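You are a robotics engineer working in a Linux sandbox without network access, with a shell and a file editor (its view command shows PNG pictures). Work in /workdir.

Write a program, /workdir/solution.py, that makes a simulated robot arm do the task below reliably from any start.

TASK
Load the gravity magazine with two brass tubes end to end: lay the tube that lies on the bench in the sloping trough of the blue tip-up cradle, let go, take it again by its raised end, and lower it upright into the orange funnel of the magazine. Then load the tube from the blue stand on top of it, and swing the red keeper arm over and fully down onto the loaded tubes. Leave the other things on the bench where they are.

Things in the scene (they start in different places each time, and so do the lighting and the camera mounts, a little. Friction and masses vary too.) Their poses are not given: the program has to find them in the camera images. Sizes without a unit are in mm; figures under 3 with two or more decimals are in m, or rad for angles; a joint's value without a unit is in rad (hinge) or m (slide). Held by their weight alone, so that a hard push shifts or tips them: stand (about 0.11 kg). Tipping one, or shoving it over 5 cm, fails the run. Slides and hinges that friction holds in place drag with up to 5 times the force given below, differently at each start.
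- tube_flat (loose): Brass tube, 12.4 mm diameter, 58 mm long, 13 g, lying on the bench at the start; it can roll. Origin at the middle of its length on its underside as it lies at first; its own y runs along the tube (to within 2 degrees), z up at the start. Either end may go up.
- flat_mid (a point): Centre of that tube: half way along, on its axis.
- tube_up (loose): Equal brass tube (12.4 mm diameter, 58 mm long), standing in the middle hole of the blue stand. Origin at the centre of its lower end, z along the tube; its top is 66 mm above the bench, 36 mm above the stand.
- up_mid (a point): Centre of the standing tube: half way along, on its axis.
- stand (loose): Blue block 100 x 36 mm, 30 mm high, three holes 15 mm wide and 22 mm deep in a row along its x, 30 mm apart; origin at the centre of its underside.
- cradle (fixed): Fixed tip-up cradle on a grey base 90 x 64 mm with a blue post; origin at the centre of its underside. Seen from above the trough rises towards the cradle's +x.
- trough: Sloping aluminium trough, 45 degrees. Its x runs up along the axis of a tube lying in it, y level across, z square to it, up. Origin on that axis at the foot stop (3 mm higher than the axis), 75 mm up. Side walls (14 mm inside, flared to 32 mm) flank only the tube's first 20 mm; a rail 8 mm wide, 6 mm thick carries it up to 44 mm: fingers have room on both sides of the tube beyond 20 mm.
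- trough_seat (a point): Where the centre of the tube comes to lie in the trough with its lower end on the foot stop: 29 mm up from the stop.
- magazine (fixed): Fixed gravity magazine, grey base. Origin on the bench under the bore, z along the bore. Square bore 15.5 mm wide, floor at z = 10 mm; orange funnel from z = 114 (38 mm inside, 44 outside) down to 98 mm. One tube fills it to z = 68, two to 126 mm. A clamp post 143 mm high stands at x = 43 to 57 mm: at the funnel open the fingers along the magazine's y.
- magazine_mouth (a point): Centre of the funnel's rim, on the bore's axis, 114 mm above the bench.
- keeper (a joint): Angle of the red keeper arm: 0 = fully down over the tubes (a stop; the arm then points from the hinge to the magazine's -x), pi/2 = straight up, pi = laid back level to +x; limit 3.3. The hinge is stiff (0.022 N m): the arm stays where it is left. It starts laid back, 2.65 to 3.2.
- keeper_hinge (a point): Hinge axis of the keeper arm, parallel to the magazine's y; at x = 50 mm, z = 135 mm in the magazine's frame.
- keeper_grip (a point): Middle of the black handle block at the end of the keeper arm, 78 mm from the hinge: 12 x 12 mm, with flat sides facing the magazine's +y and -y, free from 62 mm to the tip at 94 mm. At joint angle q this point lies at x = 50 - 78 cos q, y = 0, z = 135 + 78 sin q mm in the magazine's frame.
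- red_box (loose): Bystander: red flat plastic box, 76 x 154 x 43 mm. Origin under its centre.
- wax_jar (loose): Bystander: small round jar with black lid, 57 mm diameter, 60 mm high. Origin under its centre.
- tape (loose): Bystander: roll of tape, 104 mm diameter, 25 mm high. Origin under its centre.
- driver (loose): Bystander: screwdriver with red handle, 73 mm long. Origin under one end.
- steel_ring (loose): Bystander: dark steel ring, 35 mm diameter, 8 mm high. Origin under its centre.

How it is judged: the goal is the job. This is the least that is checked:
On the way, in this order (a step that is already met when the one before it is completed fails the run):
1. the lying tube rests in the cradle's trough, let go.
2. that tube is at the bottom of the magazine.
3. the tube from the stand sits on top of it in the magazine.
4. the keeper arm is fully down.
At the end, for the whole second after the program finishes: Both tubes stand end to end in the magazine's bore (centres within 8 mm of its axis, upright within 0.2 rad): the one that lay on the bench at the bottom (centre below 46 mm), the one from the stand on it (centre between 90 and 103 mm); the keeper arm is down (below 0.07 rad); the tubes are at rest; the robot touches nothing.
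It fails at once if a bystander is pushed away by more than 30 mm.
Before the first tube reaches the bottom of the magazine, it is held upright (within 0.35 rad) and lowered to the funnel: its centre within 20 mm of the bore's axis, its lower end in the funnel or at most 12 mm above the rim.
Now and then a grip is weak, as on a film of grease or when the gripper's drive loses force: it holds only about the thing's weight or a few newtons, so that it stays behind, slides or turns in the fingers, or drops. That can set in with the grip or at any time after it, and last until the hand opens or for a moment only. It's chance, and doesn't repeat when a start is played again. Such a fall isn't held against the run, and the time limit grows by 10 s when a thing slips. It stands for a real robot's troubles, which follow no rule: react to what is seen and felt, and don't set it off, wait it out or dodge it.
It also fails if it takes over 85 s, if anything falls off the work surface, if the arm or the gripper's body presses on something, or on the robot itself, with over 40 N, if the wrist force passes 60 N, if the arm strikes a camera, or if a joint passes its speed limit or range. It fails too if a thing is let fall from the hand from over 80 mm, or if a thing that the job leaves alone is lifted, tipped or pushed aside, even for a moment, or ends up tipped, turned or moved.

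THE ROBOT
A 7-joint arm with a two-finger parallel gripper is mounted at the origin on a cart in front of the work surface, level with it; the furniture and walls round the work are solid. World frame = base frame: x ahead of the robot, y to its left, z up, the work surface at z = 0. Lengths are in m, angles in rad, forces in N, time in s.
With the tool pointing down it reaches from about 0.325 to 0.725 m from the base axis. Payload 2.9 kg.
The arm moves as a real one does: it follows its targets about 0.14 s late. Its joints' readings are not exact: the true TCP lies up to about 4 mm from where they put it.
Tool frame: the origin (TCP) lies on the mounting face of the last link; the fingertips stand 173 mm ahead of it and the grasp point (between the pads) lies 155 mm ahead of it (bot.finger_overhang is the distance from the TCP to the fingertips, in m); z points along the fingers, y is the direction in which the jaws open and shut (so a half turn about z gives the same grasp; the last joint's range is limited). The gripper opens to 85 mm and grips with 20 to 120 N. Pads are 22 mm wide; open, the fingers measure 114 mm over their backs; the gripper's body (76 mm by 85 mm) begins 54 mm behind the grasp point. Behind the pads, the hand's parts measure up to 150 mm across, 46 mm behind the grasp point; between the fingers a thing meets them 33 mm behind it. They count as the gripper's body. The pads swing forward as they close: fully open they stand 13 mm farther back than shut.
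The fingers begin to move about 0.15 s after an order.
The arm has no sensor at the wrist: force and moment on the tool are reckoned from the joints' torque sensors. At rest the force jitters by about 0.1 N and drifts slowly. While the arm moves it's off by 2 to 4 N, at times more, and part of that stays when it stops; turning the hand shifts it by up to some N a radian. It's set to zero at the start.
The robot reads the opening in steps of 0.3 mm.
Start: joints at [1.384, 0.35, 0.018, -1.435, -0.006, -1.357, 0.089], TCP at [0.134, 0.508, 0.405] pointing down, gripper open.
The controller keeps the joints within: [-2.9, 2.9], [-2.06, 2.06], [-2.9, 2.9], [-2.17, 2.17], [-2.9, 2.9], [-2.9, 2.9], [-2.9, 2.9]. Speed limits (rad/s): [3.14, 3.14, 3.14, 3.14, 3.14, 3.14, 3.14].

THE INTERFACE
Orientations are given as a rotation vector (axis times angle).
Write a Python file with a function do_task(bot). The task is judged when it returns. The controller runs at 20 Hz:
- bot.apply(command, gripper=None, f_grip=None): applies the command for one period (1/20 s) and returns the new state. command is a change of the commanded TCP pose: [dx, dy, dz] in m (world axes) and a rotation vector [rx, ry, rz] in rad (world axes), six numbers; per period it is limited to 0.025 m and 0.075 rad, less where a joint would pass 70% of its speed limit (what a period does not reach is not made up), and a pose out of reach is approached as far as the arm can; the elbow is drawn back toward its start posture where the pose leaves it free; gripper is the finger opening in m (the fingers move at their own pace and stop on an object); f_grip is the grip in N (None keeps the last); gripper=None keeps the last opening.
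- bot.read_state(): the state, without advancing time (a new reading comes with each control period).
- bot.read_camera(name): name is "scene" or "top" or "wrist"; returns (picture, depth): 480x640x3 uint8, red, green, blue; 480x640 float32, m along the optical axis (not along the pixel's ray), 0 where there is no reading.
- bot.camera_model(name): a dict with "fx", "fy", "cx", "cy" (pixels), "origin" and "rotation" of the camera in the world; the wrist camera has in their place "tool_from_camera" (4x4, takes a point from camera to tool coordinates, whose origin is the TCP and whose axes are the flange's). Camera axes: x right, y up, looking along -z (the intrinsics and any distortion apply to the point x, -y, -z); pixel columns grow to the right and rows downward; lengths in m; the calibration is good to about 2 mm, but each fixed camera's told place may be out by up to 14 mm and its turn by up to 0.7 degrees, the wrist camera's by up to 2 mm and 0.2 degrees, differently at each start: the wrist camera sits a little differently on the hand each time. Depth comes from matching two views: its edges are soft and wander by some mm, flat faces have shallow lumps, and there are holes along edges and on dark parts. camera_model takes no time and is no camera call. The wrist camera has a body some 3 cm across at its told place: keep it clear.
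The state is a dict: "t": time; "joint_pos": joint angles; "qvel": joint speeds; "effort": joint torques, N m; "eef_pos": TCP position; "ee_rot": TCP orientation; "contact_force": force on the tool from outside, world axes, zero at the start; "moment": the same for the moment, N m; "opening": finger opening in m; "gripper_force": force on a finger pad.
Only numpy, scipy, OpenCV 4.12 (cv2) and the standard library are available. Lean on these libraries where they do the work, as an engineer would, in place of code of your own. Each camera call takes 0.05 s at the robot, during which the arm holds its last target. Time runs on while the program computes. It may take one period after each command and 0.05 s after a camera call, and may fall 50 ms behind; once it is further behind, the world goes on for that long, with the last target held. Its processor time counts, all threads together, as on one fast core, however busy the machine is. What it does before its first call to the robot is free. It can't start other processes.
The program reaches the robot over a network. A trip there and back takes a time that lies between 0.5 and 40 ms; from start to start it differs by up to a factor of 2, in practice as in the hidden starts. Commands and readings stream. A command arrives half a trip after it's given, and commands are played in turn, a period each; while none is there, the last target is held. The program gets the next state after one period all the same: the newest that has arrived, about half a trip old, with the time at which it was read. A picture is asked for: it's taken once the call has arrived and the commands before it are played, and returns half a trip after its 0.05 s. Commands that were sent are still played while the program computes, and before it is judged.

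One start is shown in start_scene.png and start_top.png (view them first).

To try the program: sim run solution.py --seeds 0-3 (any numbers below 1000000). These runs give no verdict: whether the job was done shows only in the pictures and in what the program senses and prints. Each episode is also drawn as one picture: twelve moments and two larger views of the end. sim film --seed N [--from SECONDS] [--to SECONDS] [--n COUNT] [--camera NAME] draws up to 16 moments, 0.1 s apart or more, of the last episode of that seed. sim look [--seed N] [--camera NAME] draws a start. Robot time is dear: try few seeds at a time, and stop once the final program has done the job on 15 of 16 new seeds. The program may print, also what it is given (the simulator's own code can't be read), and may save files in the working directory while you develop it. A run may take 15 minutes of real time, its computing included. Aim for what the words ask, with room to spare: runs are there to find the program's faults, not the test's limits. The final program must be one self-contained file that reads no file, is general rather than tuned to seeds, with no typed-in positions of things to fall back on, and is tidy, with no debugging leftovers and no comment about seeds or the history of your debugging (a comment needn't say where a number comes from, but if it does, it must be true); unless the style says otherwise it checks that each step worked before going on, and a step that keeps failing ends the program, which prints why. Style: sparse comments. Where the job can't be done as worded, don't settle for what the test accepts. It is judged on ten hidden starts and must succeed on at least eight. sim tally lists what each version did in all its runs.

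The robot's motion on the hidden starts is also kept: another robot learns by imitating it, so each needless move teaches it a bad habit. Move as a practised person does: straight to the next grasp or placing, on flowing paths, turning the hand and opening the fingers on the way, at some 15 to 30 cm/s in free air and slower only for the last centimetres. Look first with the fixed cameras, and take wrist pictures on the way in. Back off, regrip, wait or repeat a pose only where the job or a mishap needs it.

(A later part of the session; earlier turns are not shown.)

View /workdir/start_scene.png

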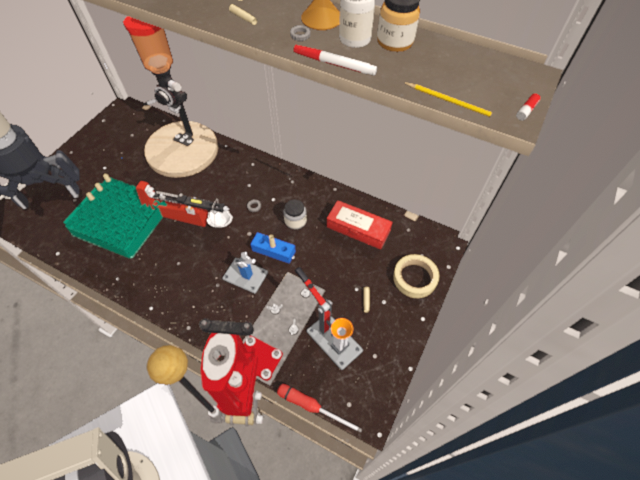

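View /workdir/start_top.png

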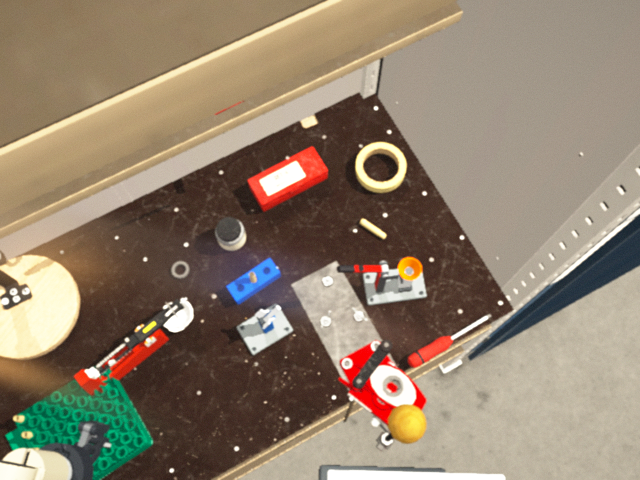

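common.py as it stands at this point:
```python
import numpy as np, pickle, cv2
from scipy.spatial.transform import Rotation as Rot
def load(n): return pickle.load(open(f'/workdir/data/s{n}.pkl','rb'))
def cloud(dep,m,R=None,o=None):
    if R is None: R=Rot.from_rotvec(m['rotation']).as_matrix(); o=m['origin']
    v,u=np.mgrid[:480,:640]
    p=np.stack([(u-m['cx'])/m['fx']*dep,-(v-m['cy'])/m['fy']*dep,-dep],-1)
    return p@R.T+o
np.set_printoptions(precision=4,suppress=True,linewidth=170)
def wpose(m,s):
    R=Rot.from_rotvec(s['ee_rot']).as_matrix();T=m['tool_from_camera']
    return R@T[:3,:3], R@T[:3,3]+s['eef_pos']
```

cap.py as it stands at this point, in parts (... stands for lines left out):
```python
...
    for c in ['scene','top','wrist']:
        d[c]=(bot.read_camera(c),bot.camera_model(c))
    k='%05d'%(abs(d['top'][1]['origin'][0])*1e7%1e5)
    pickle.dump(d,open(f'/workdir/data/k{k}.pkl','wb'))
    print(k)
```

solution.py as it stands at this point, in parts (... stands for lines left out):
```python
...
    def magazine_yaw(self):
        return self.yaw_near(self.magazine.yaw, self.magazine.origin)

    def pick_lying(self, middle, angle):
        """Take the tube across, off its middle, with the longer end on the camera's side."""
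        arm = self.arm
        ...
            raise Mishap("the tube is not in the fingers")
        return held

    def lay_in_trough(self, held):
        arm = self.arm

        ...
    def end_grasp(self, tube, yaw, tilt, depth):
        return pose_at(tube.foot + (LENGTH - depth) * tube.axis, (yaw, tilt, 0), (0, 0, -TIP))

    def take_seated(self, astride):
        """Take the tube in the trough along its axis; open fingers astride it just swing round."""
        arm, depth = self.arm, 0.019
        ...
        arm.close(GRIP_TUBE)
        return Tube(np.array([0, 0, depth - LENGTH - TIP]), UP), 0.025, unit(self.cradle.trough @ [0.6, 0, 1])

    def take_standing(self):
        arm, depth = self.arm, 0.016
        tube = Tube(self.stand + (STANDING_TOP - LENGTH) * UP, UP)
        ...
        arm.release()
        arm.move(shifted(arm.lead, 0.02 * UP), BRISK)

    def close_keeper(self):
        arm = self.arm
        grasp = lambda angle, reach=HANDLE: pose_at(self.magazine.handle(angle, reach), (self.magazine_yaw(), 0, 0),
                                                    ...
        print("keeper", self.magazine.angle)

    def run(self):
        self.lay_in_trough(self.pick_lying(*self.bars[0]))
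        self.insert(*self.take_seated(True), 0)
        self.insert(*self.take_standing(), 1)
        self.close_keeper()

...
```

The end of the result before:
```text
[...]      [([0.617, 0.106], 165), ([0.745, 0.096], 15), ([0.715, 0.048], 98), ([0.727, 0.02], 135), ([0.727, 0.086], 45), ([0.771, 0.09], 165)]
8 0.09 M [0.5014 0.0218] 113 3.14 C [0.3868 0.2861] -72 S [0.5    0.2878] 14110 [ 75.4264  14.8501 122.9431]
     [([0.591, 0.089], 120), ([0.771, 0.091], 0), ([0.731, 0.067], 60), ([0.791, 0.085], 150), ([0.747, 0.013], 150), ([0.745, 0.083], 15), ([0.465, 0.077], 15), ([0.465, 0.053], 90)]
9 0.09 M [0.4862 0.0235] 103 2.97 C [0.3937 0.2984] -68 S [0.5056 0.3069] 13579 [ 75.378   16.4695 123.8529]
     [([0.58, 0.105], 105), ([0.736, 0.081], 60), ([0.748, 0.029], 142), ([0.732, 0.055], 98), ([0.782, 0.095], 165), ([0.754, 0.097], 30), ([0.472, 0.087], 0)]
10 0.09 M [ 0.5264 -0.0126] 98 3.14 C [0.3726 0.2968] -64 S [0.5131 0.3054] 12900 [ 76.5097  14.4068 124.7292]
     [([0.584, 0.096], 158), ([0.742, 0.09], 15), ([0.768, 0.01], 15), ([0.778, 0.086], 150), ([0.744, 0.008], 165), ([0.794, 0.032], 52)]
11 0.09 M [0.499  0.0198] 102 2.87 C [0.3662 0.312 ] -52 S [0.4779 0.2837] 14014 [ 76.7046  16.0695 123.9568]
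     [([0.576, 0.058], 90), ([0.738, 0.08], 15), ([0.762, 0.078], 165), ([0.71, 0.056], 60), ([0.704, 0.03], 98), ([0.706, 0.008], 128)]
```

```bash
cd /workdir; cat > wrap.txt <<'E'

# ---- dev recorder
import pickle as _pk, traceback as _tb, os as _os
_FAULT = __FAULT__
class _Rec:
    def __init__(s,b): s.b=b; s.log=[]; s.pics=[]; s.ev=[]; s.job=None; s.force_open=0
    def __getattr__(s,n): return getattr(s.b,n)
    def apply(s,c,g=None,f=None):
        if s.force_open>0:
            s.force_open-=1; g=s.fo
        st=s.b.apply(c,g,f); s.log.append((np.array(c),g,st)); return st
    def read_camera(s,n):
        a=s.b.read_state(); r=s.b.read_camera(n); s.pics.append((n,r,s.b.camera_model(n),a,s.b.read_state())); return r
def _fmt(r):
    if isinstance(r,Magazine): return f"Mag {r.origin*1e3} {np.degrees(r.yaw):.1f} q={r.angle:.3f}"
    if isinstance(r,Cradle): return f"Cr {r.origin*1e3} {np.degrees(r.yaw):.1f}"
    if isinstance(r,Tube): return f"Tube {r.foot*1e3} {r.axis*100}"
    if isinstance(r,tuple) and isinstance(r[0],np.ndarray): return f"{r[0]*1e3} {np.degrees(r[1]):.1f}"
    return str(r)[:60]
_do=do_task
def do_task(bot):
    np.set_printoptions(precision=1,suppress=True,linewidth=200)
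    rec=_Rec(bot); g=globals(); calls=[]
    def w(n):
        f=g[n]
        def h(*a,**k):
            r=f(*a,**k); print(f"  {bot.read_state()['t']:5.2f} p{len(rec.pics)-1} {n[8:]}: {_fmt(r)}"); return r
        g[n]=h
    for n in [n for n in g if n.startswith('measure_')]: w(n)
    def wm(cls,n):
        f=getattr(cls,n)
        def h(self,*a,**k):
            arm=self if cls is Arm else self.arm
            t=bot.read_state()['t']; f0=arm.state['contact_force']
            if cls is Job: print(f"{t:5.2f} {n}")
            calls.append(n)
            for (name,nth,delay,op,dur) in _FAULT:
                if name==n and calls.count(n)==nth: rec.plan=(t+delay,op,dur)
            r=f(self,*a,**k)
            if cls is Arm:
                e=(arm.pose_of(arm.state)-arm.sent)[:3]*1e3
                print(f"  {t:5.2f}-{bot.read_state()['t']:5.2f} {n} {r} err {e} dF {arm.state['contact_force']-f0} open {arm.state['opening']*1e3:.1f}")
            return r
        setattr(cls,n,h)
    rec.plan=None
    _ap=rec.apply
    def ap(c,g=None,f=None):
        if rec.plan and bot.read_state()['t']>=rec.plan[0]:
            rec.fo,rec.force_open=rec.plan[1:]; rec.plan=None; print('  ** injected fault')
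        return _ap(c,g,f)
    rec.apply=ap
    for n in ('advance','close','release'): wm(Arm,n)
    for n in ('pick_lying','lay_in_trough','take_seated','take_standing','insert','close_keeper','search','swing_keeper','put_down','check_loaded'):
        if hasattr(Job,n): wm(Job,n)
    _init=Mishap.__init__
    def mi(self,m): print(f"  {bot.read_state()['t']:5.2f} MISHAP {m}"); _init(self,m)
    Mishap.__init__=mi
    try: _do(rec)
    except Exception: print(_tb.format_exc())
    k='%05d'%(abs(bot.camera_model('top')['origin'][0])*1e7%1e5)
    _pk.dump((rec.log,rec.pics),open(f'/workdir/data/k{k}.pkl','wb')); print('KEY',k)
E
cat > dev.sh <<'E'
#!/bin/bash
cd /workdir; cat solution.py > dev.py; sed "s/__FAULT__/${2:-[]}/" wrap.txt >> dev.py
sim run dev.py --seeds $1 > log.txt
python3 - <<'P'
import re,os
t=open('log.txt').read()
for s,k in re.findall(r'seed (\d+): .*?KEY (\d+)',t,re.S):
    if os.path.exists(f'data/k{k}.pkl'): os.rename(f'data/k{k}.pkl',f'data/r{s}.pkl')
P
cat log.txt >> all_logs.txt
cat log.txt
E
chmod +x dev.sh; ./dev.sh 0
```

```text
seed 0: ran (25.07 s, 0.17 s of it while the program computed)
  peaks (forces smoothed over 0.04 s; joint_speed as a share of its limit): {'wrist_N': 16.51, 'joint_speed': 0.46}
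  printed:
     0.26 pick_lying
       2.97 p3 lying: [619.7  89.6   9.9] 80.1
       3.23 p4 lying: [619.6  89.2   9.9] 81.2
       3.23- 3.98 advance True err [1.5 2.1 4. ] dF [-1.8  0.6 -0.2] open 32.1
       3.98- 4.38 close None err [ 2.2 -2.8  0.8] dF [0.2 1.2 1. ] open 10.5
     4.38 lay_in_trough
       5.68 p5 held: Tube [ 41.2   0.3 -13.9] [-100.     0.     0.1]
       5.68 p5 cradle: Cr [411.6 297.3   3.3] -57.7
       6.19 p6 held: Tube [ 41.3   0.5 -13.9] [-100.    -0.     0.1]
       6.19 p6 cradle: Cr [410.6 301.4   3.2] -57.5
       6.19- 6.89 advance True err [0.1 2.2 2.9] dF [-2.9  2.  -0.5] open 10.5
       6.89- 7.14 release None err [ 2.7 -1.   1. ] dF [-1.  -0.7  0. ] open 22.7
     7.14 take_seated
       8.26 p7 seated: Tube [410.9 296.1  77.5] [ 38.  -59.7  70.7]
       8.91- 9.31 close None err [ 2.1 -1.5  0.1] dF [-0.  -3.7  1.6] open 10.5
     9.31 insert
      10.72 p8 held: Tube [ -1.    0.  -50.5] [ 4.6  0.  99.9]
      10.72 p8 magazine: None
      11.33 p9 held: Tube [ -0.8  -0.2 -51.9] [ 4.1  0.  99.9]
      11.33 p9 magazine: Mag [514.1  -9.3   2.2] 94.3 q=3.142
      11.33 p9 keeper: None
      11.33-12.13 advance True err [ 1.4 -1.4  3.1] dF [2.2 0.1 0.4] open 11.6
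      12.13-12.38 release None err [ 1.8 -1.3  0.7] dF [-0.6  0.1  0.6] open 23.9
    12.53 take_standing
      13.94 p10 standing: None
      14.15 p11 standing: Tube [513.7 309.   11.4] [  0.   0. 100.]
      14.15-14.85 advance True err [3.1 0.9 4.8] dF [ 0.3 -0.1 -0.1] open 32.1
      14.85-15.25 close None err [ 2.5 -0.9  1.2] dF [ 0.1 -0.   1.4] open 10.5
    15.25 insert
      16.81 p12 held: Tube [  1.5   0.9 -54.5] [  0.3   0.  100. ]
      16.81 p12 magazine: None
      17.42 p13 held: Tube [  1.4   0.4 -55.3] [  0.3   0.  100. ]
      17.42 p13 magazine: Mag [514.1  -9.2   3.3] 94.3 q=3.142
      17.42 p13 keeper: None
      17.42-18.27 advance True err [ 1.6 -1.1  3.1] dF [0.  2.3 0.2] open 10.5
      18.27-18.52 release None err [ 1.8 -0.5  0.6] dF [ 0.4 -1.   0.9] open 22.4
    18.67 close_keeper
      19.53 p14 keeper: Mag [514.1  -9.2   3.3] 96.5 q=3.095
      19.53-20.23 advance True err [1.7 0.6 3.1] dF [-1.2  0.7 -0.4] open 32.1
      20.23-20.63 close None err [-1.5 -1.  -0.5] dF [-8.8 -0.   2.1] open 11.4
      22.13-22.68 advance True err [  2.7 -13.7   8.2] dF [  7.7 -12.4  -0.2] open 11.4
      22.68-22.93 release None err [ 3.  -2.7  2.2] dF [-0.2 16.1 -7.6] open 23.3
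      23.69 p15 keeper: Mag [514.1  -9.2   3.3] 99.9 q=0.209
    keeper 0.2087626418543229
    KEY 34297
seed 0 drawn, picture: /workdir/pics/film_26_0.png
1 run
```

View /workdir/pics/film_26_0.png

```bash
cd /workdir; cat > pv.py <<'E'
from common import *
import sys
log,pics=pickle.load(open(f'data/r{sys.argv[1]}.pkl','rb'))
idx=[int(a) for a in sys.argv[2:]] or list(range(3,len(pics)))
ims=[]
for i in idx:
    im=pics[i][1][0][...,::-1].copy();cv2.putText(im,f"p{i} {pics[i][4]['t']:.1f}",(5,25),0,.9,(0,255,0),2);ims.append(im if len(idx)<=9 else cv2.resize(im,(480,360),interpolation=cv2.INTER_AREA))
n=3 if len(idx)<=9 else 4
while len(ims)%n: ims.append(ims[0]*0)
cv2.imwrite('a.png',np.vstack([np.hstack(ims[i:i+n]) for i in range(0,len(ims),n)]))
E
cat > tr.py <<'E'
from common import *
import sys, solution as S
np.set_printoptions(precision=1,suppress=True,linewidth=170,floatmode='fixed')
log,pics=pickle.load(open(f'data/r{sys.argv[1]}.pkl','rb'))
s0=pics[0][3];p=s0['eef_pos'].copy();R=Rot.from_rotvec(s0['ee_rot'])
for c,g,s in log:
    p=p+c[:3];R=Rot.from_rotvec(c[3:])*R
    if float(sys.argv[2])<=s['t']<=float(sys.argv[3]):
        a=S.Arm.pose_of({'eef_pos':p,'ee_rot':R.as_rotvec()});b=S.Arm.pose_of(s)
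        print('%.2f'%s['t'],a[:3]*1e3,np.degrees(a[3:]),'err',(b-a)[:3]*1e3,np.degrees(S.wrap(b-a)[3:]),'F',s['contact_force'],'o %.1f %.0f'%(s['opening']*1e3,s['gripper_force']))
E
python3 pv.py 0; python3 tr.py 0 19.9 23.2;  python3 tr.py 0 11.2 12.6; python3 tr.py 0 3.4 4.5
```

View /workdir/a.png

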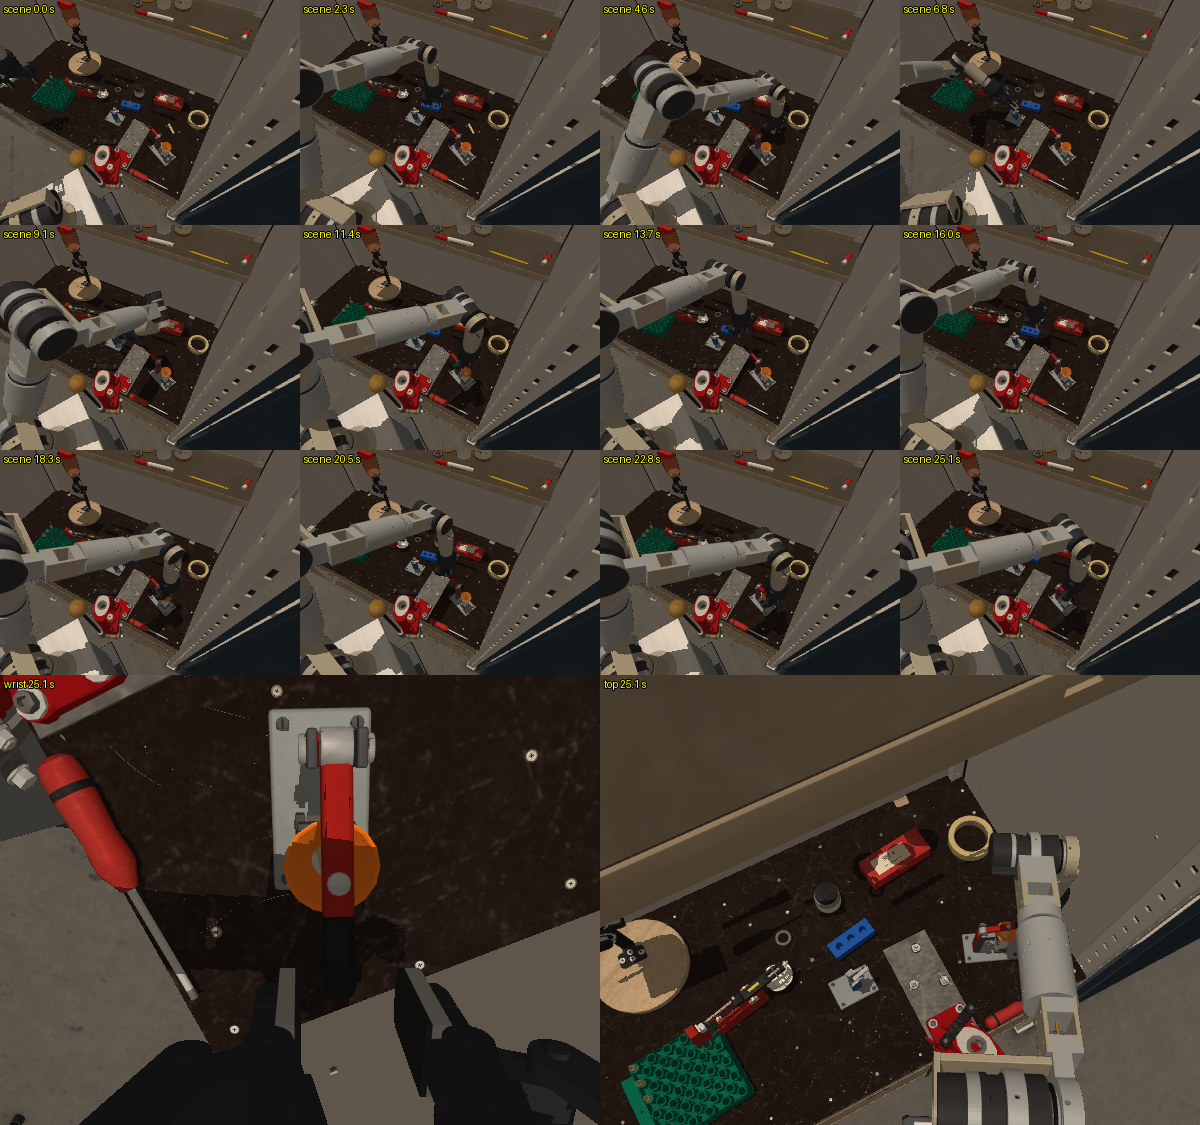

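```text
19.93 [499.8 117.9 160.1] [96.4  0.0 -0.0] err [ 3.9 -0.6 10.8] [-0.8  0.0 -0.5] F [-3.2  0.8  1.1] o 32.1 0
19.98 [499.7 117.9 156.9] [96.5 -0.0  0.0] err [ 3.3 -0.5 10.5] [-0.5  0.0 -0.5] F [-3.3  0.4  1.8] o 32.1 0
20.03 [499.6 117.9 154.2] [96.5 -0.0  0.0] err [ 2.7 -0.4  9.8] [-0.3  0.0 -0.4] F [-3.4  1.0  1.4] o 32.1 0
20.08 [499.6 117.9 152.1] [96.5 -0.0  0.0] err [ 2.3 -0.1  8.5] [-0.1  0.0 -0.4] F [-3.4  1.9  1.0] o 32.1 0
20.13 [499.6 117.9 150.8] [96.5 -0.0  0.0] err [2.0 0.1 6.7] [ 0.1  0.0 -0.4] F [-3.5  1.5  1.3] o 32.1 0
20.18 [499.6 117.9 150.2] [96.5 -0.0  0.0] err [1.8 0.4 4.8] [ 0.2  0.0 -0.4] F [-3.3  1.1  1.0] o 32.1 0
20.23 [499.6 117.9 149.9] [96.5 -0.0  0.0] err [1.7 0.6 3.1] [ 0.2  0.0 -0.4] F [-3.6  0.9  0.6] o 32.1 0
20.28 [499.6 117.9 149.9] [96.5 -0.0  0.0] err [1.7 0.4 2.0] [ 0.2  0.0 -0.4] F [-3.8  0.6  0.6] o 32.1 0
20.33 [499.6 117.9 149.9] [96.5 -0.0  0.0] err [ 1.8 -0.0  1.3] [ 0.2  0.1 -0.4] F [-3.4  0.8  0.8] o 32.1 0
20.38 [499.6 117.9 149.9] [96.5 -0.0  0.0] err [ 1.9 -0.3  0.9] [ 0.2  0.1 -0.4] F [-3.5  0.5  0.7] o 32.1 0
20.43 [499.6 117.9 149.9] [96.5 -0.0  0.0] err [ 2.0 -0.5  0.8] [ 0.2  0.1 -0.4] F [-3.2  0.5  0.6] o 27.3 0
20.48 [499.6 117.9 149.9] [96.5 -0.0  0.0] err [ 1.9 -0.7  0.8] [ 0.2  0.1 -0.4] F [-1.9  1.1  1.0] o 19.9 2
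20.53 [499.6 117.9 149.9] [96.5 -0.0  0.0] err [-1.0 -0.9 -0.1] [0.7 0.2 0.1] F [-15.8  -0.4   2.1] o 12.5 7
20.58 [499.6 117.9 149.9] [96.5 -0.0  0.0] err [-1.5 -1.0 -0.5] [0.7 0.2 0.1] F [-12.9   1.1   2.5] o 11.4 25
20.63 [499.6 117.9 149.9] [96.5 -0.0  0.0] err [-1.5 -1.0 -0.5] [0.7 0.2 0.1] F [-12.4   0.8   2.7] o 11.4 25
20.68 [499.6 117.9 150.1] [96.5 -0.0  0.0] err [-1.5 -1.0 -0.7] [0.7 0.2 0.1] F [-12.0   0.6   1.9] o 11.4 25
20.73 [499.7 117.9 151.0] [96.5 -0.0  0.0] err [-1.5 -0.9 -1.6] [0.7 0.3 0.1] F [-11.9   1.1   1.7] o 11.4 25
20.78 [499.7 117.7 153.3] [96.5 -0.0  0.0] err [-1.6 -0.7 -3.9] [0.7 0.2 0.1] F [-11.5   0.8   1.6] o 11.4 25
20.83 [499.7 117.1 157.2] [96.5 -0.0  0.0] err [-1.7 -0.2 -7.8] [0.7 0.2 0.1] F [-10.5   1.0   1.7] o 11.4 25
20.88 [499.9 116.0 162.8] [96.5 -0.0  0.0] err [ -2.0   0.9 -13.1] [0.8 0.2 0.2] F [-6.7  2.3  0.7] o 11.4 25
20.93 [500.1 114.2 169.5] [96.5 -0.0  0.0] err [ -2.3   2.6 -19.1] [0.8 0.2 0.3] F [-4.2  2.4 -3.8] o 11.4 25
20.98 [500.4 111.6 176.7] [96.5 -0.0  0.0] err [ -2.6   5.0 -23.6] [0.8 0.2 0.4] F [-4.3  1.7 -7.0] o 11.4 24
21.03 [500.7 108.3 183.8] [96.5 -0.0  0.0] err [ -2.9   7.6 -25.0] [0.7 0.2 0.4] F [-4.7  2.8 -7.2] o 11.4 25
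21.08 [501.2 104.2 190.5] [96.5 -0.0  0.0] err [ -3.0  10.0 -24.4] [0.7 0.2 0.4] F [-7.5  2.2 -5.8] o 11.4 25
21.13 [501.8  99.4 196.7] [96.5 -0.0  0.0] err [ -3.2  12.4 -23.3] [0.7 0.1 0.4] F [-8.6  2.9 -5.5] o 11.4 25
21.18 [502.4  94.0 202.5] [96.5 -0.0  0.0] err [ -3.4  14.7 -22.2] [0.7 0.1 0.4] F [-9.6  4.0 -4.4] o 11.4 25
21.23 [503.1  88.1 207.6] [96.5 -0.0  0.0] err [ -3.6  16.9 -20.8] [0.7 0.1 0.3] F [-9.4  4.2 -3.5] o 11.4 25
21.28 [503.8  81.7 212.1] [96.5 -0.0  0.0] err [ -3.8  18.9 -19.1] [0.7 0.0 0.3] F [-10.1   6.3  -3.3] o 11.4 25
21.33 [504.6  74.8 216.0] [96.5 -0.0  0.0] err [ -3.9  20.8 -17.2] [ 0.8 -0.0  0.3] F [-10.9   6.5  -2.3] o 11.4 25
21.38 [505.4  67.6 219.1] [96.5 -0.0  0.0] err [ -4.0  22.5 -15.2] [ 0.8 -0.1  0.3] F [-10.9   6.7  -0.8] o 11.4 26
21.43 [506.2  60.2 221.5] [96.5 -0.0  0.0] err [ -4.1  24.2 -12.9] [ 0.8 -0.1  0.3] F [-10.9   8.5  -0.7] o 11.4 26
21.48 [507.1  52.5 223.1] [96.5 -0.0  0.0] err [ -4.1  25.5 -10.5] [ 0.8 -0.2  0.3] F [-12.3   9.0   0.9] o 11.4 27
21.53 [508.0  44.7 224.0] [96.5 -0.0  0.0] err [-4.1 26.6 -7.9] [ 0.8 -0.2  0.2] F [-13.0   9.3   2.9] o 11.4 27
21.58 [508.9  36.9 224.0] [96.5 -0.0  0.0] err [-4.0 27.3 -5.2] [ 0.8 -0.2  0.2] F [-13.0   9.1   5.3] o 11.4 28
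21.63 [509.8  29.1 223.2] [96.5 -0.0  0.0] err [-3.9 27.5 -2.3] [ 0.8 -0.2  0.2] F [-13.8   8.6   7.3] o 11.4 29
21.68 [510.6  21.4 221.7] [96.5 -0.0  0.0] err [-3.7 27.2  0.6] [ 0.8 -0.2  0.1] F [-14.2   8.4  10.2] o 11.4 30
21.73 [511.5  13.9 219.3] [96.5 -0.0  0.0] err [-3.5 26.2  3.6] [ 0.8 -0.1  0.0] F [-12.7   7.7   8.3] o 11.4 30
21.78 [512.3   6.7 216.3] [96.5 -0.0  0.0] err [-3.5 24.8  6.7] [ 0.7 -0.1 -0.0] F [-7.0  7.4  2.3] o 11.4 30
21.83 [513.1  -0.1 212.5] [96.5 -0.0  0.0] err [-3.3 23.9  9.8] [ 0.6 -0.1 -0.1] F [-7.8  7.0  2.4] o 11.4 30
21.88 [513.8  -6.6 208.0] [96.5 -0.0  0.0] err [-2.9 22.8 12.9] [ 0.6 -0.1 -0.2] F [-9.6  5.6  3.3] o 11.4 30
21.93 [514.5 -12.5 202.9] [96.5 -0.0  0.0] err [-2.4 21.3 15.9] [ 0.6 -0.1 -0.2] F [-11.9   5.3   4.0] o 11.4 31
21.98 [515.1 -18.0 197.2] [96.5 -0.0  0.0] err [-2.0 19.1 18.6] [ 0.6  0.0 -0.2] F [-13.2   4.0   6.0] o 11.4 31
22.03 [515.7 -22.8 191.0] [96.5 -0.0  0.0] err [-1.5 16.3 21.0] [ 0.5  0.1 -0.3] F [-12.8   2.7   8.1] o 11.4 32
22.08 [516.2 -26.9 184.5] [96.5 -0.0  0.0] err [-0.9 13.1 22.8] [ 0.4  0.2 -0.4] F [-11.8   1.0   8.7] o 11.4 32
22.13 [516.5 -30.3 178.1] [96.5 -0.0  0.0] err [-0.4  9.2 23.7] [ 0.2  0.3 -0.4] F [-10.8   0.6   6.3] o 11.4 32
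22.18 [516.8 -32.8 172.3] [96.5 -0.0  0.0] err [ 0.1  4.9 23.1] [-0.1  0.2 -0.5] F [-8.5  1.8  3.3] o 11.4 31
22.23 [517.0 -34.6 167.3] [96.5 -0.0  0.0] err [ 0.6  1.2 22.0] [-0.2  0.3 -0.5] F [-8.6 -0.1  5.7] o 11.4 31
22.28 [517.2 -35.7 163.2] [96.5 -0.0  0.0] err [ 1.1 -1.9 20.4] [-0.3  0.4 -0.6] F [-8.1 -0.2  5.5] o 11.4 31
22.33 [517.2 -36.2 159.7] [96.5 -0.0  0.0] err [ 1.4 -4.9 18.2] [-0.4  0.5 -0.6] F [-5.8 -0.8  5.0] o 11.4 31
22.38 [517.3 -36.5 156.4] [96.5 -0.0  0.0] err [ 1.7 -7.3 16.4] [-0.5  0.5 -0.7] F [-5.3 -0.9  5.6] o 11.4 31
22.43 [517.3 -36.7 153.2] [96.5 -0.0  0.0] err [ 2.1 -9.3 15.1] [-0.4  0.8 -0.6] F [-4.7 -2.2  5.7] o 11.4 31
22.48 [517.3 -36.8 150.3] [96.5 -0.0  0.0] err [  2.2 -10.7  14.1] [-0.4  0.9 -0.6] F [-4.6 -5.7  6.5] o 11.4 31
22.53 [517.3 -36.9 147.8] [96.5 -0.0  0.0] err [  2.4 -11.7  13.1] [-0.4  1.0 -0.6] F [-4.0 -8.6  7.4] o 11.4 31
22.58 [517.3 -36.9 146.1] [96.5 -0.0  0.0] err [  2.5 -12.5  11.8] [-0.4  1.0 -0.7] F [ -3.8 -11.0   7.4] o 11.4 31
22.63 [517.3 -37.0 145.2] [96.5 -0.0  0.0] err [  2.6 -13.2  10.0] [-0.5  1.0 -0.7] F [ -3.5 -11.6   6.6] o 11.4 31
22.68 [517.3 -37.0 144.8] [96.5 -0.0  0.0] err [  2.7 -13.7   8.2] [-0.5  1.0 -0.7] F [ -3.1 -11.8   6.0] o 11.4 31
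22.73 [517.3 -37.0 144.7] [96.5 -0.0  0.0] err [  2.7 -14.0   6.8] [-0.6  1.0 -0.7] F [ -2.9 -11.4   5.5] o 11.4 31
22.78 [517.3 -37.0 144.7] [96.5 -0.0  0.0] err [  2.7 -14.2   5.8] [-0.6  1.0 -0.7] F [ -2.5 -10.9   5.4] o 11.4 31
22.83 [517.3 -37.0 144.7] [96.5 -0.0  0.0] err [  2.7 -14.3   5.2] [-0.6  1.0 -0.7] F [ -2.6 -10.3   5.8] o 11.4 31
22.88 [517.3 -37.0 144.7] [96.5 -0.0  0.0] err [  2.5 -10.5   3.9] [-0.7  0.5 -0.7] F [-2.9 -2.3  0.4] o 16.2 0
22.93 [517.3 -37.0 144.7] [96.5 -0.0  0.0] err [ 3.0 -2.7  2.2] [-0.2  0.0 -0.7] F [-3.4  4.4 -1.6] o 23.3 0
22.98 [517.3 -37.0 144.9] [96.5 -0.0  0.0] err [3.9 3.1 1.6] [ 0.4 -0.0 -0.8] F [-3.9 -1.5  0.4] o 30.7 0
23.03 [517.3 -37.0 145.7] [96.5 -0.0  0.0] err [4.0 3.9 0.4] [ 0.5 -0.1 -0.7] F [-3.6 -0.4  0.3] o 32.1 0
23.08 [517.3 -37.0 147.7] [96.5 -0.0  0.0] err [ 3.2  1.6 -1.6] [ 0.2 -0.1 -0.6] F [-3.3 -1.7  0.8] o 32.1 0
23.13 [517.3 -37.0 151.2] [96.5 -0.0  0.0] err [ 2.9 -0.5 -5.2] [-0.0 -0.1 -0.6] F [-2.7  0.0 -0.2] o 32.1 0
23.18 [517.3 -37.0 156.2] [96.5 -0.0  0.0] err [  2.1  -2.0 -10.1] [-0.2 -0.1 -0.5] F [-3.3 -1.0 -0.5] o 32.1 0
11.22 [509.2  -8.5 182.9] [94.8 -3.2  0.0] err [-0.7 14.1 24.6] [ 1.9 -3.1 -0.8] F [-4.9  0.3 -0.3] o 11.6 12
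11.27 [509.8  -8.8 178.4] [94.5 -2.9  0.0] err [ 0.7 11.9 22.0] [ 1.4 -2.6 -0.8] F [-5.2  0.3  0.6] o 11.6 12
11.38 [510.0  -9.0 174.8] [94.4 -2.7  0.0] err [ 2.7  9.3 13.0] [ 0.7 -1.4 -0.8] F [-4.8  1.1  0.4] o 11.6 12
11.43 [510.3  -9.1 171.7] [94.4 -2.6  0.0] err [ 2.8  8.4 12.8] [ 0.7 -1.1 -0.8] F [-3.9  1.1  0.5] o 11.6 12
11.48 [510.8  -9.3 169.0] [94.3 -2.6 -0.0] err [ 2.4  7.8 12.1] [ 0.6 -0.8 -0.7] F [-4.0  0.7  0.1] o 11.6 12
11.53 [511.5  -9.6 166.4] [94.3 -2.5 -0.0] err [ 1.7  7.6 11.1] [ 0.6 -0.6 -0.7] F [-3.9  1.1  1.1] o 11.6 12
11.58 [512.4 -10.0 163.7] [94.3 -2.5 -0.0] err [ 1.0  7.4 10.3] [ 0.6 -0.5 -0.6] F [-3.3  2.0  0.5] o 11.6 12
11.63 [513.1 -10.3 160.7] [94.3 -2.4 -0.0] err [ 0.5  6.0 10.0] [ 0.5 -0.4 -0.5] F [-4.2  1.1  1.3] o 11.6 12
11.68 [513.7 -10.5 157.5] [94.3 -2.4 -0.0] err [ 0.5  4.8 10.2] [ 0.4 -0.3 -0.5] F [-3.5  1.1  1.2] o 11.6 12
11.73 [514.0 -10.7 154.1] [94.3 -2.4  0.0] err [ 0.8  3.9 10.4] [ 0.4 -0.2 -0.5] F [-2.8  0.7  1.0] o 11.6 12
11.78 [514.1 -10.7 150.6] [94.3 -2.4 -0.0] err [ 1.2  3.0 10.5] [ 0.3 -0.2 -0.5] F [-2.6  0.8  0.9] o 11.6 12
11.83 [514.1 -10.7 147.2] [94.3 -2.4 -0.0] err [ 1.5  2.1 10.5] [ 0.2 -0.1 -0.4] F [-2.8  0.8  0.4] o 11.6 12
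11.88 [514.1 -10.7 144.0] [94.3 -2.4 -0.0] err [ 1.7  1.2 10.2] [ 0.2 -0.0 -0.4] F [-2.4  0.5  0.6] o 11.6 12
11.93 [514.1 -10.7 141.3] [94.3 -2.4 -0.0] err [1.7 0.6 9.4] [ 0.1 -0.0 -0.4] F [-1.7  1.0  0.7] o 11.6 12
11.98 [514.1 -10.7 139.3] [94.3 -2.4 -0.0] err [ 1.7 -0.1  8.2] [ 0.1  0.0 -0.4] F [-2.1  0.5  0.4] o 11.6 12
12.03 [514.1 -10.7 138.0] [94.3 -2.4 -0.0] err [ 1.6 -0.6  6.5] [ 0.0  0.0 -0.4] F [-2.3  0.1 -0.2] o 11.6 12
12.08 [514.1 -10.7 137.4] [94.3 -2.4 -0.0] err [ 1.5 -1.1  4.7] [-0.0  0.1 -0.4] F [-2.6  0.6  0.4] o 11.6 12
12.13 [514.1 -10.7 137.2] [94.3 -2.4 -0.0] err [ 1.4 -1.4  3.1] [-0.0  0.1 -0.4] F [-2.6  0.7  0.2] o 11.6 12
12.18 [514.1 -10.7 137.2] [94.3 -2.4 -0.0] err [ 1.4 -1.8  2.0] [-0.1  0.1 -0.4] F [-2.7  0.8 -0.0] o 11.6 12
12.23 [514.1 -10.7 137.2] [94.3 -2.4 -0.0] err [ 1.5 -1.8  1.3] [-0.1  0.1 -0.4] F [-2.7  0.8  0.3] o 11.6 12
12.28 [514.1 -10.7 137.2] [94.3 -2.4 -0.0] err [ 1.6 -1.6  1.0] [-0.0  0.1 -0.4] F [-3.0  0.7  0.3] o 11.6 12
12.33 [514.1 -10.7 137.2] [94.3 -2.4 -0.0] err [ 1.7 -1.5  0.8] [ 0.0  0.1 -0.4] F [-2.9  0.9  0.7] o 16.5 0
12.38 [514.1 -10.7 137.2] [94.3 -2.4 -0.0] err [ 1.8 -1.3  0.7] [ 0.0  0.1 -0.4] F [-3.2  0.9  0.8] o 23.9 0
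12.43 [514.1 -10.7 137.4] [94.3 -2.4 -0.0] err [ 1.8 -1.2  0.5] [ 0.1  0.1 -0.4] F [-3.2  0.8  0.5] o 31.0 0
12.48 [514.1 -10.7 138.2] [94.3 -2.4 -0.0] err [ 1.8 -1.1 -0.4] [ 0.1  0.1 -0.4] F [-2.9  0.6  0.6] o 32.1 0
12.53 [514.1 -10.7 140.2] [94.3 -2.4 -0.0] err [ 1.8 -1.0 -2.4] [ 0.1  0.1 -0.4] F [-2.9  0.8  0.5] o 32.1 0
12.58 [514.1 -10.7 143.6] [94.3 -2.4 -0.0] err [ 1.8 -0.9 -5.8] [ 0.1  0.1 -0.4] F [-2.8  0.7  0.5] o 32.1 0
3.42 [618.3  79.3  49.7] [80.1  0.0  0.0] err [ 6.3 -2.3  3.9] [-2.0 -0.1 -0.7] F [-1.1  0.8  0.4] o 32.1 0
3.48 [618.1  79.5  47.4] [80.4  0.0  0.0] err [ 5.6 -3.5  4.7] [-1.7 -0.0 -0.6] F [-1.7  1.4  0.9] o 32.1 0
3.52 [618.0  79.5  44.3] [80.7  0.0  0.0] err [ 4.4 -3.7  6.0] [-1.4  0.0 -0.5] F [-1.6  0.9  0.6] o 32.1 0
3.58 [618.0  79.4  40.9] [80.9  0.0 -0.0] err [ 3.6 -2.2  7.7] [-1.0  0.0 -0.4] F [-1.9  1.0  0.4] o 32.1 0
3.62 [618.0  79.4  37.4] [81.0  0.0  0.0] err [ 3.2 -1.0  9.7] [-0.6 -0.0 -0.5] F [-1.8 -0.1 -0.2] o 32.1 0
3.67 [618.0  79.3  34.0] [81.1  0.0  0.0] err [ 3.2  0.1 11.6] [-0.3 -0.0 -0.6] F [-1.9  0.2  0.7] o 32.1 0
3.73 [618.0  79.3  30.7] [81.2  0.0 -0.0] err [ 3.0  1.1 12.0] [-0.1 -0.1 -0.6] F [-1.8  0.1  0.1] o 32.1 0
3.77 [618.0  79.3  27.9] [81.2  0.0 -0.0] err [ 2.5  1.9 11.3] [ 0.1 -0.0 -0.6] F [-1.7 -0.0  0.1] o 32.1 0
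3.83 [618.0  79.3  25.7] [81.2  0.0  0.0] err [2.1 2.6 9.9] [ 0.3 -0.0 -0.5] F [-1.5 -0.1  0.2] o 32.1 0
3.88 [618.0  79.3  24.3] [81.2  0.0  0.0] err [1.8 3.2 8.0] [ 0.4 -0.0 -0.5] F [-1.8 -0.2  0.3] o 32.1 0
3.92 [618.0  79.3  23.5] [81.2  0.0  0.0] err [1.6 3.2 5.8] [ 0.4 -0.0 -0.4] F [-2.1  0.9  0.3] o 32.1 0
3.98 [618.0  79.3  23.2] [81.2  0.0  0.0] err [1.5 2.1 4.0] [ 0.4  0.0 -0.4] F [-2.0  0.7  0.3] o 32.1 0
4.03 [618.0  79.3  23.2] [81.2  0.0  0.0] err [1.6 1.0 2.6] [ 0.3  0.0 -0.4] F [-2.1  1.7  0.5] o 32.1 0
4.08 [618.0  79.3  23.2] [81.2  0.0  0.0] err [1.7 0.1 1.7] [ 0.2  0.0 -0.4] F [-2.3  1.9  0.5] o 32.1 0
4.12 [618.0  79.3  23.2] [81.2  0.0  0.0] err [ 1.8 -0.8  1.2] [ 0.2  0.0 -0.4] F [-2.0  1.7  0.4] o 32.1 0
4.17 [618.0  79.3  23.2] [81.2  0.0  0.0] err [ 1.9 -1.4  1.0] [ 0.1  0.0 -0.4] F [-2.0  2.2  0.3] o 27.3 0
4.22 [618.0  79.3  23.2] [81.2  0.0  0.0] err [ 2.0 -2.1  0.9] [ 0.0  0.0 -0.4] F [-1.6  2.2  0.2] o 19.9 0
4.28 [618.0  79.3  23.2] [81.2  0.0  0.0] err [ 2.0 -2.6  0.7] [-0.0  0.1 -0.4] F [-1.3  2.2  0.2] o 12.5 1
4.33 [618.0  79.3  23.2] [81.2  0.0  0.0] err [ 2.1 -2.8  0.8] [-0.1  0.1 -0.4] F [-2.0  1.7  0.9] o 10.5 37
4.38 [618.0  79.3  23.2] [81.2  0.0  0.0] err [ 2.2 -2.8  0.8] [-0.1  0.1 -0.4] F [-1.8  1.9  1.3] o 10.5 37
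4.42 [618.0  79.3  23.4] [81.2  0.0  0.0] err [ 2.1 -2.8  0.6] [-0.1  0.1 -0.4] F [-1.8  1.7  2.3] o 10.5 37
4.47 [618.0  79.3  24.2] [81.2  0.0  0.0] err [ 2.1 -2.8 -0.2] [-0.1  0.1 -0.4] F [-1.9  1.9  4.4] o 10.5 37
```

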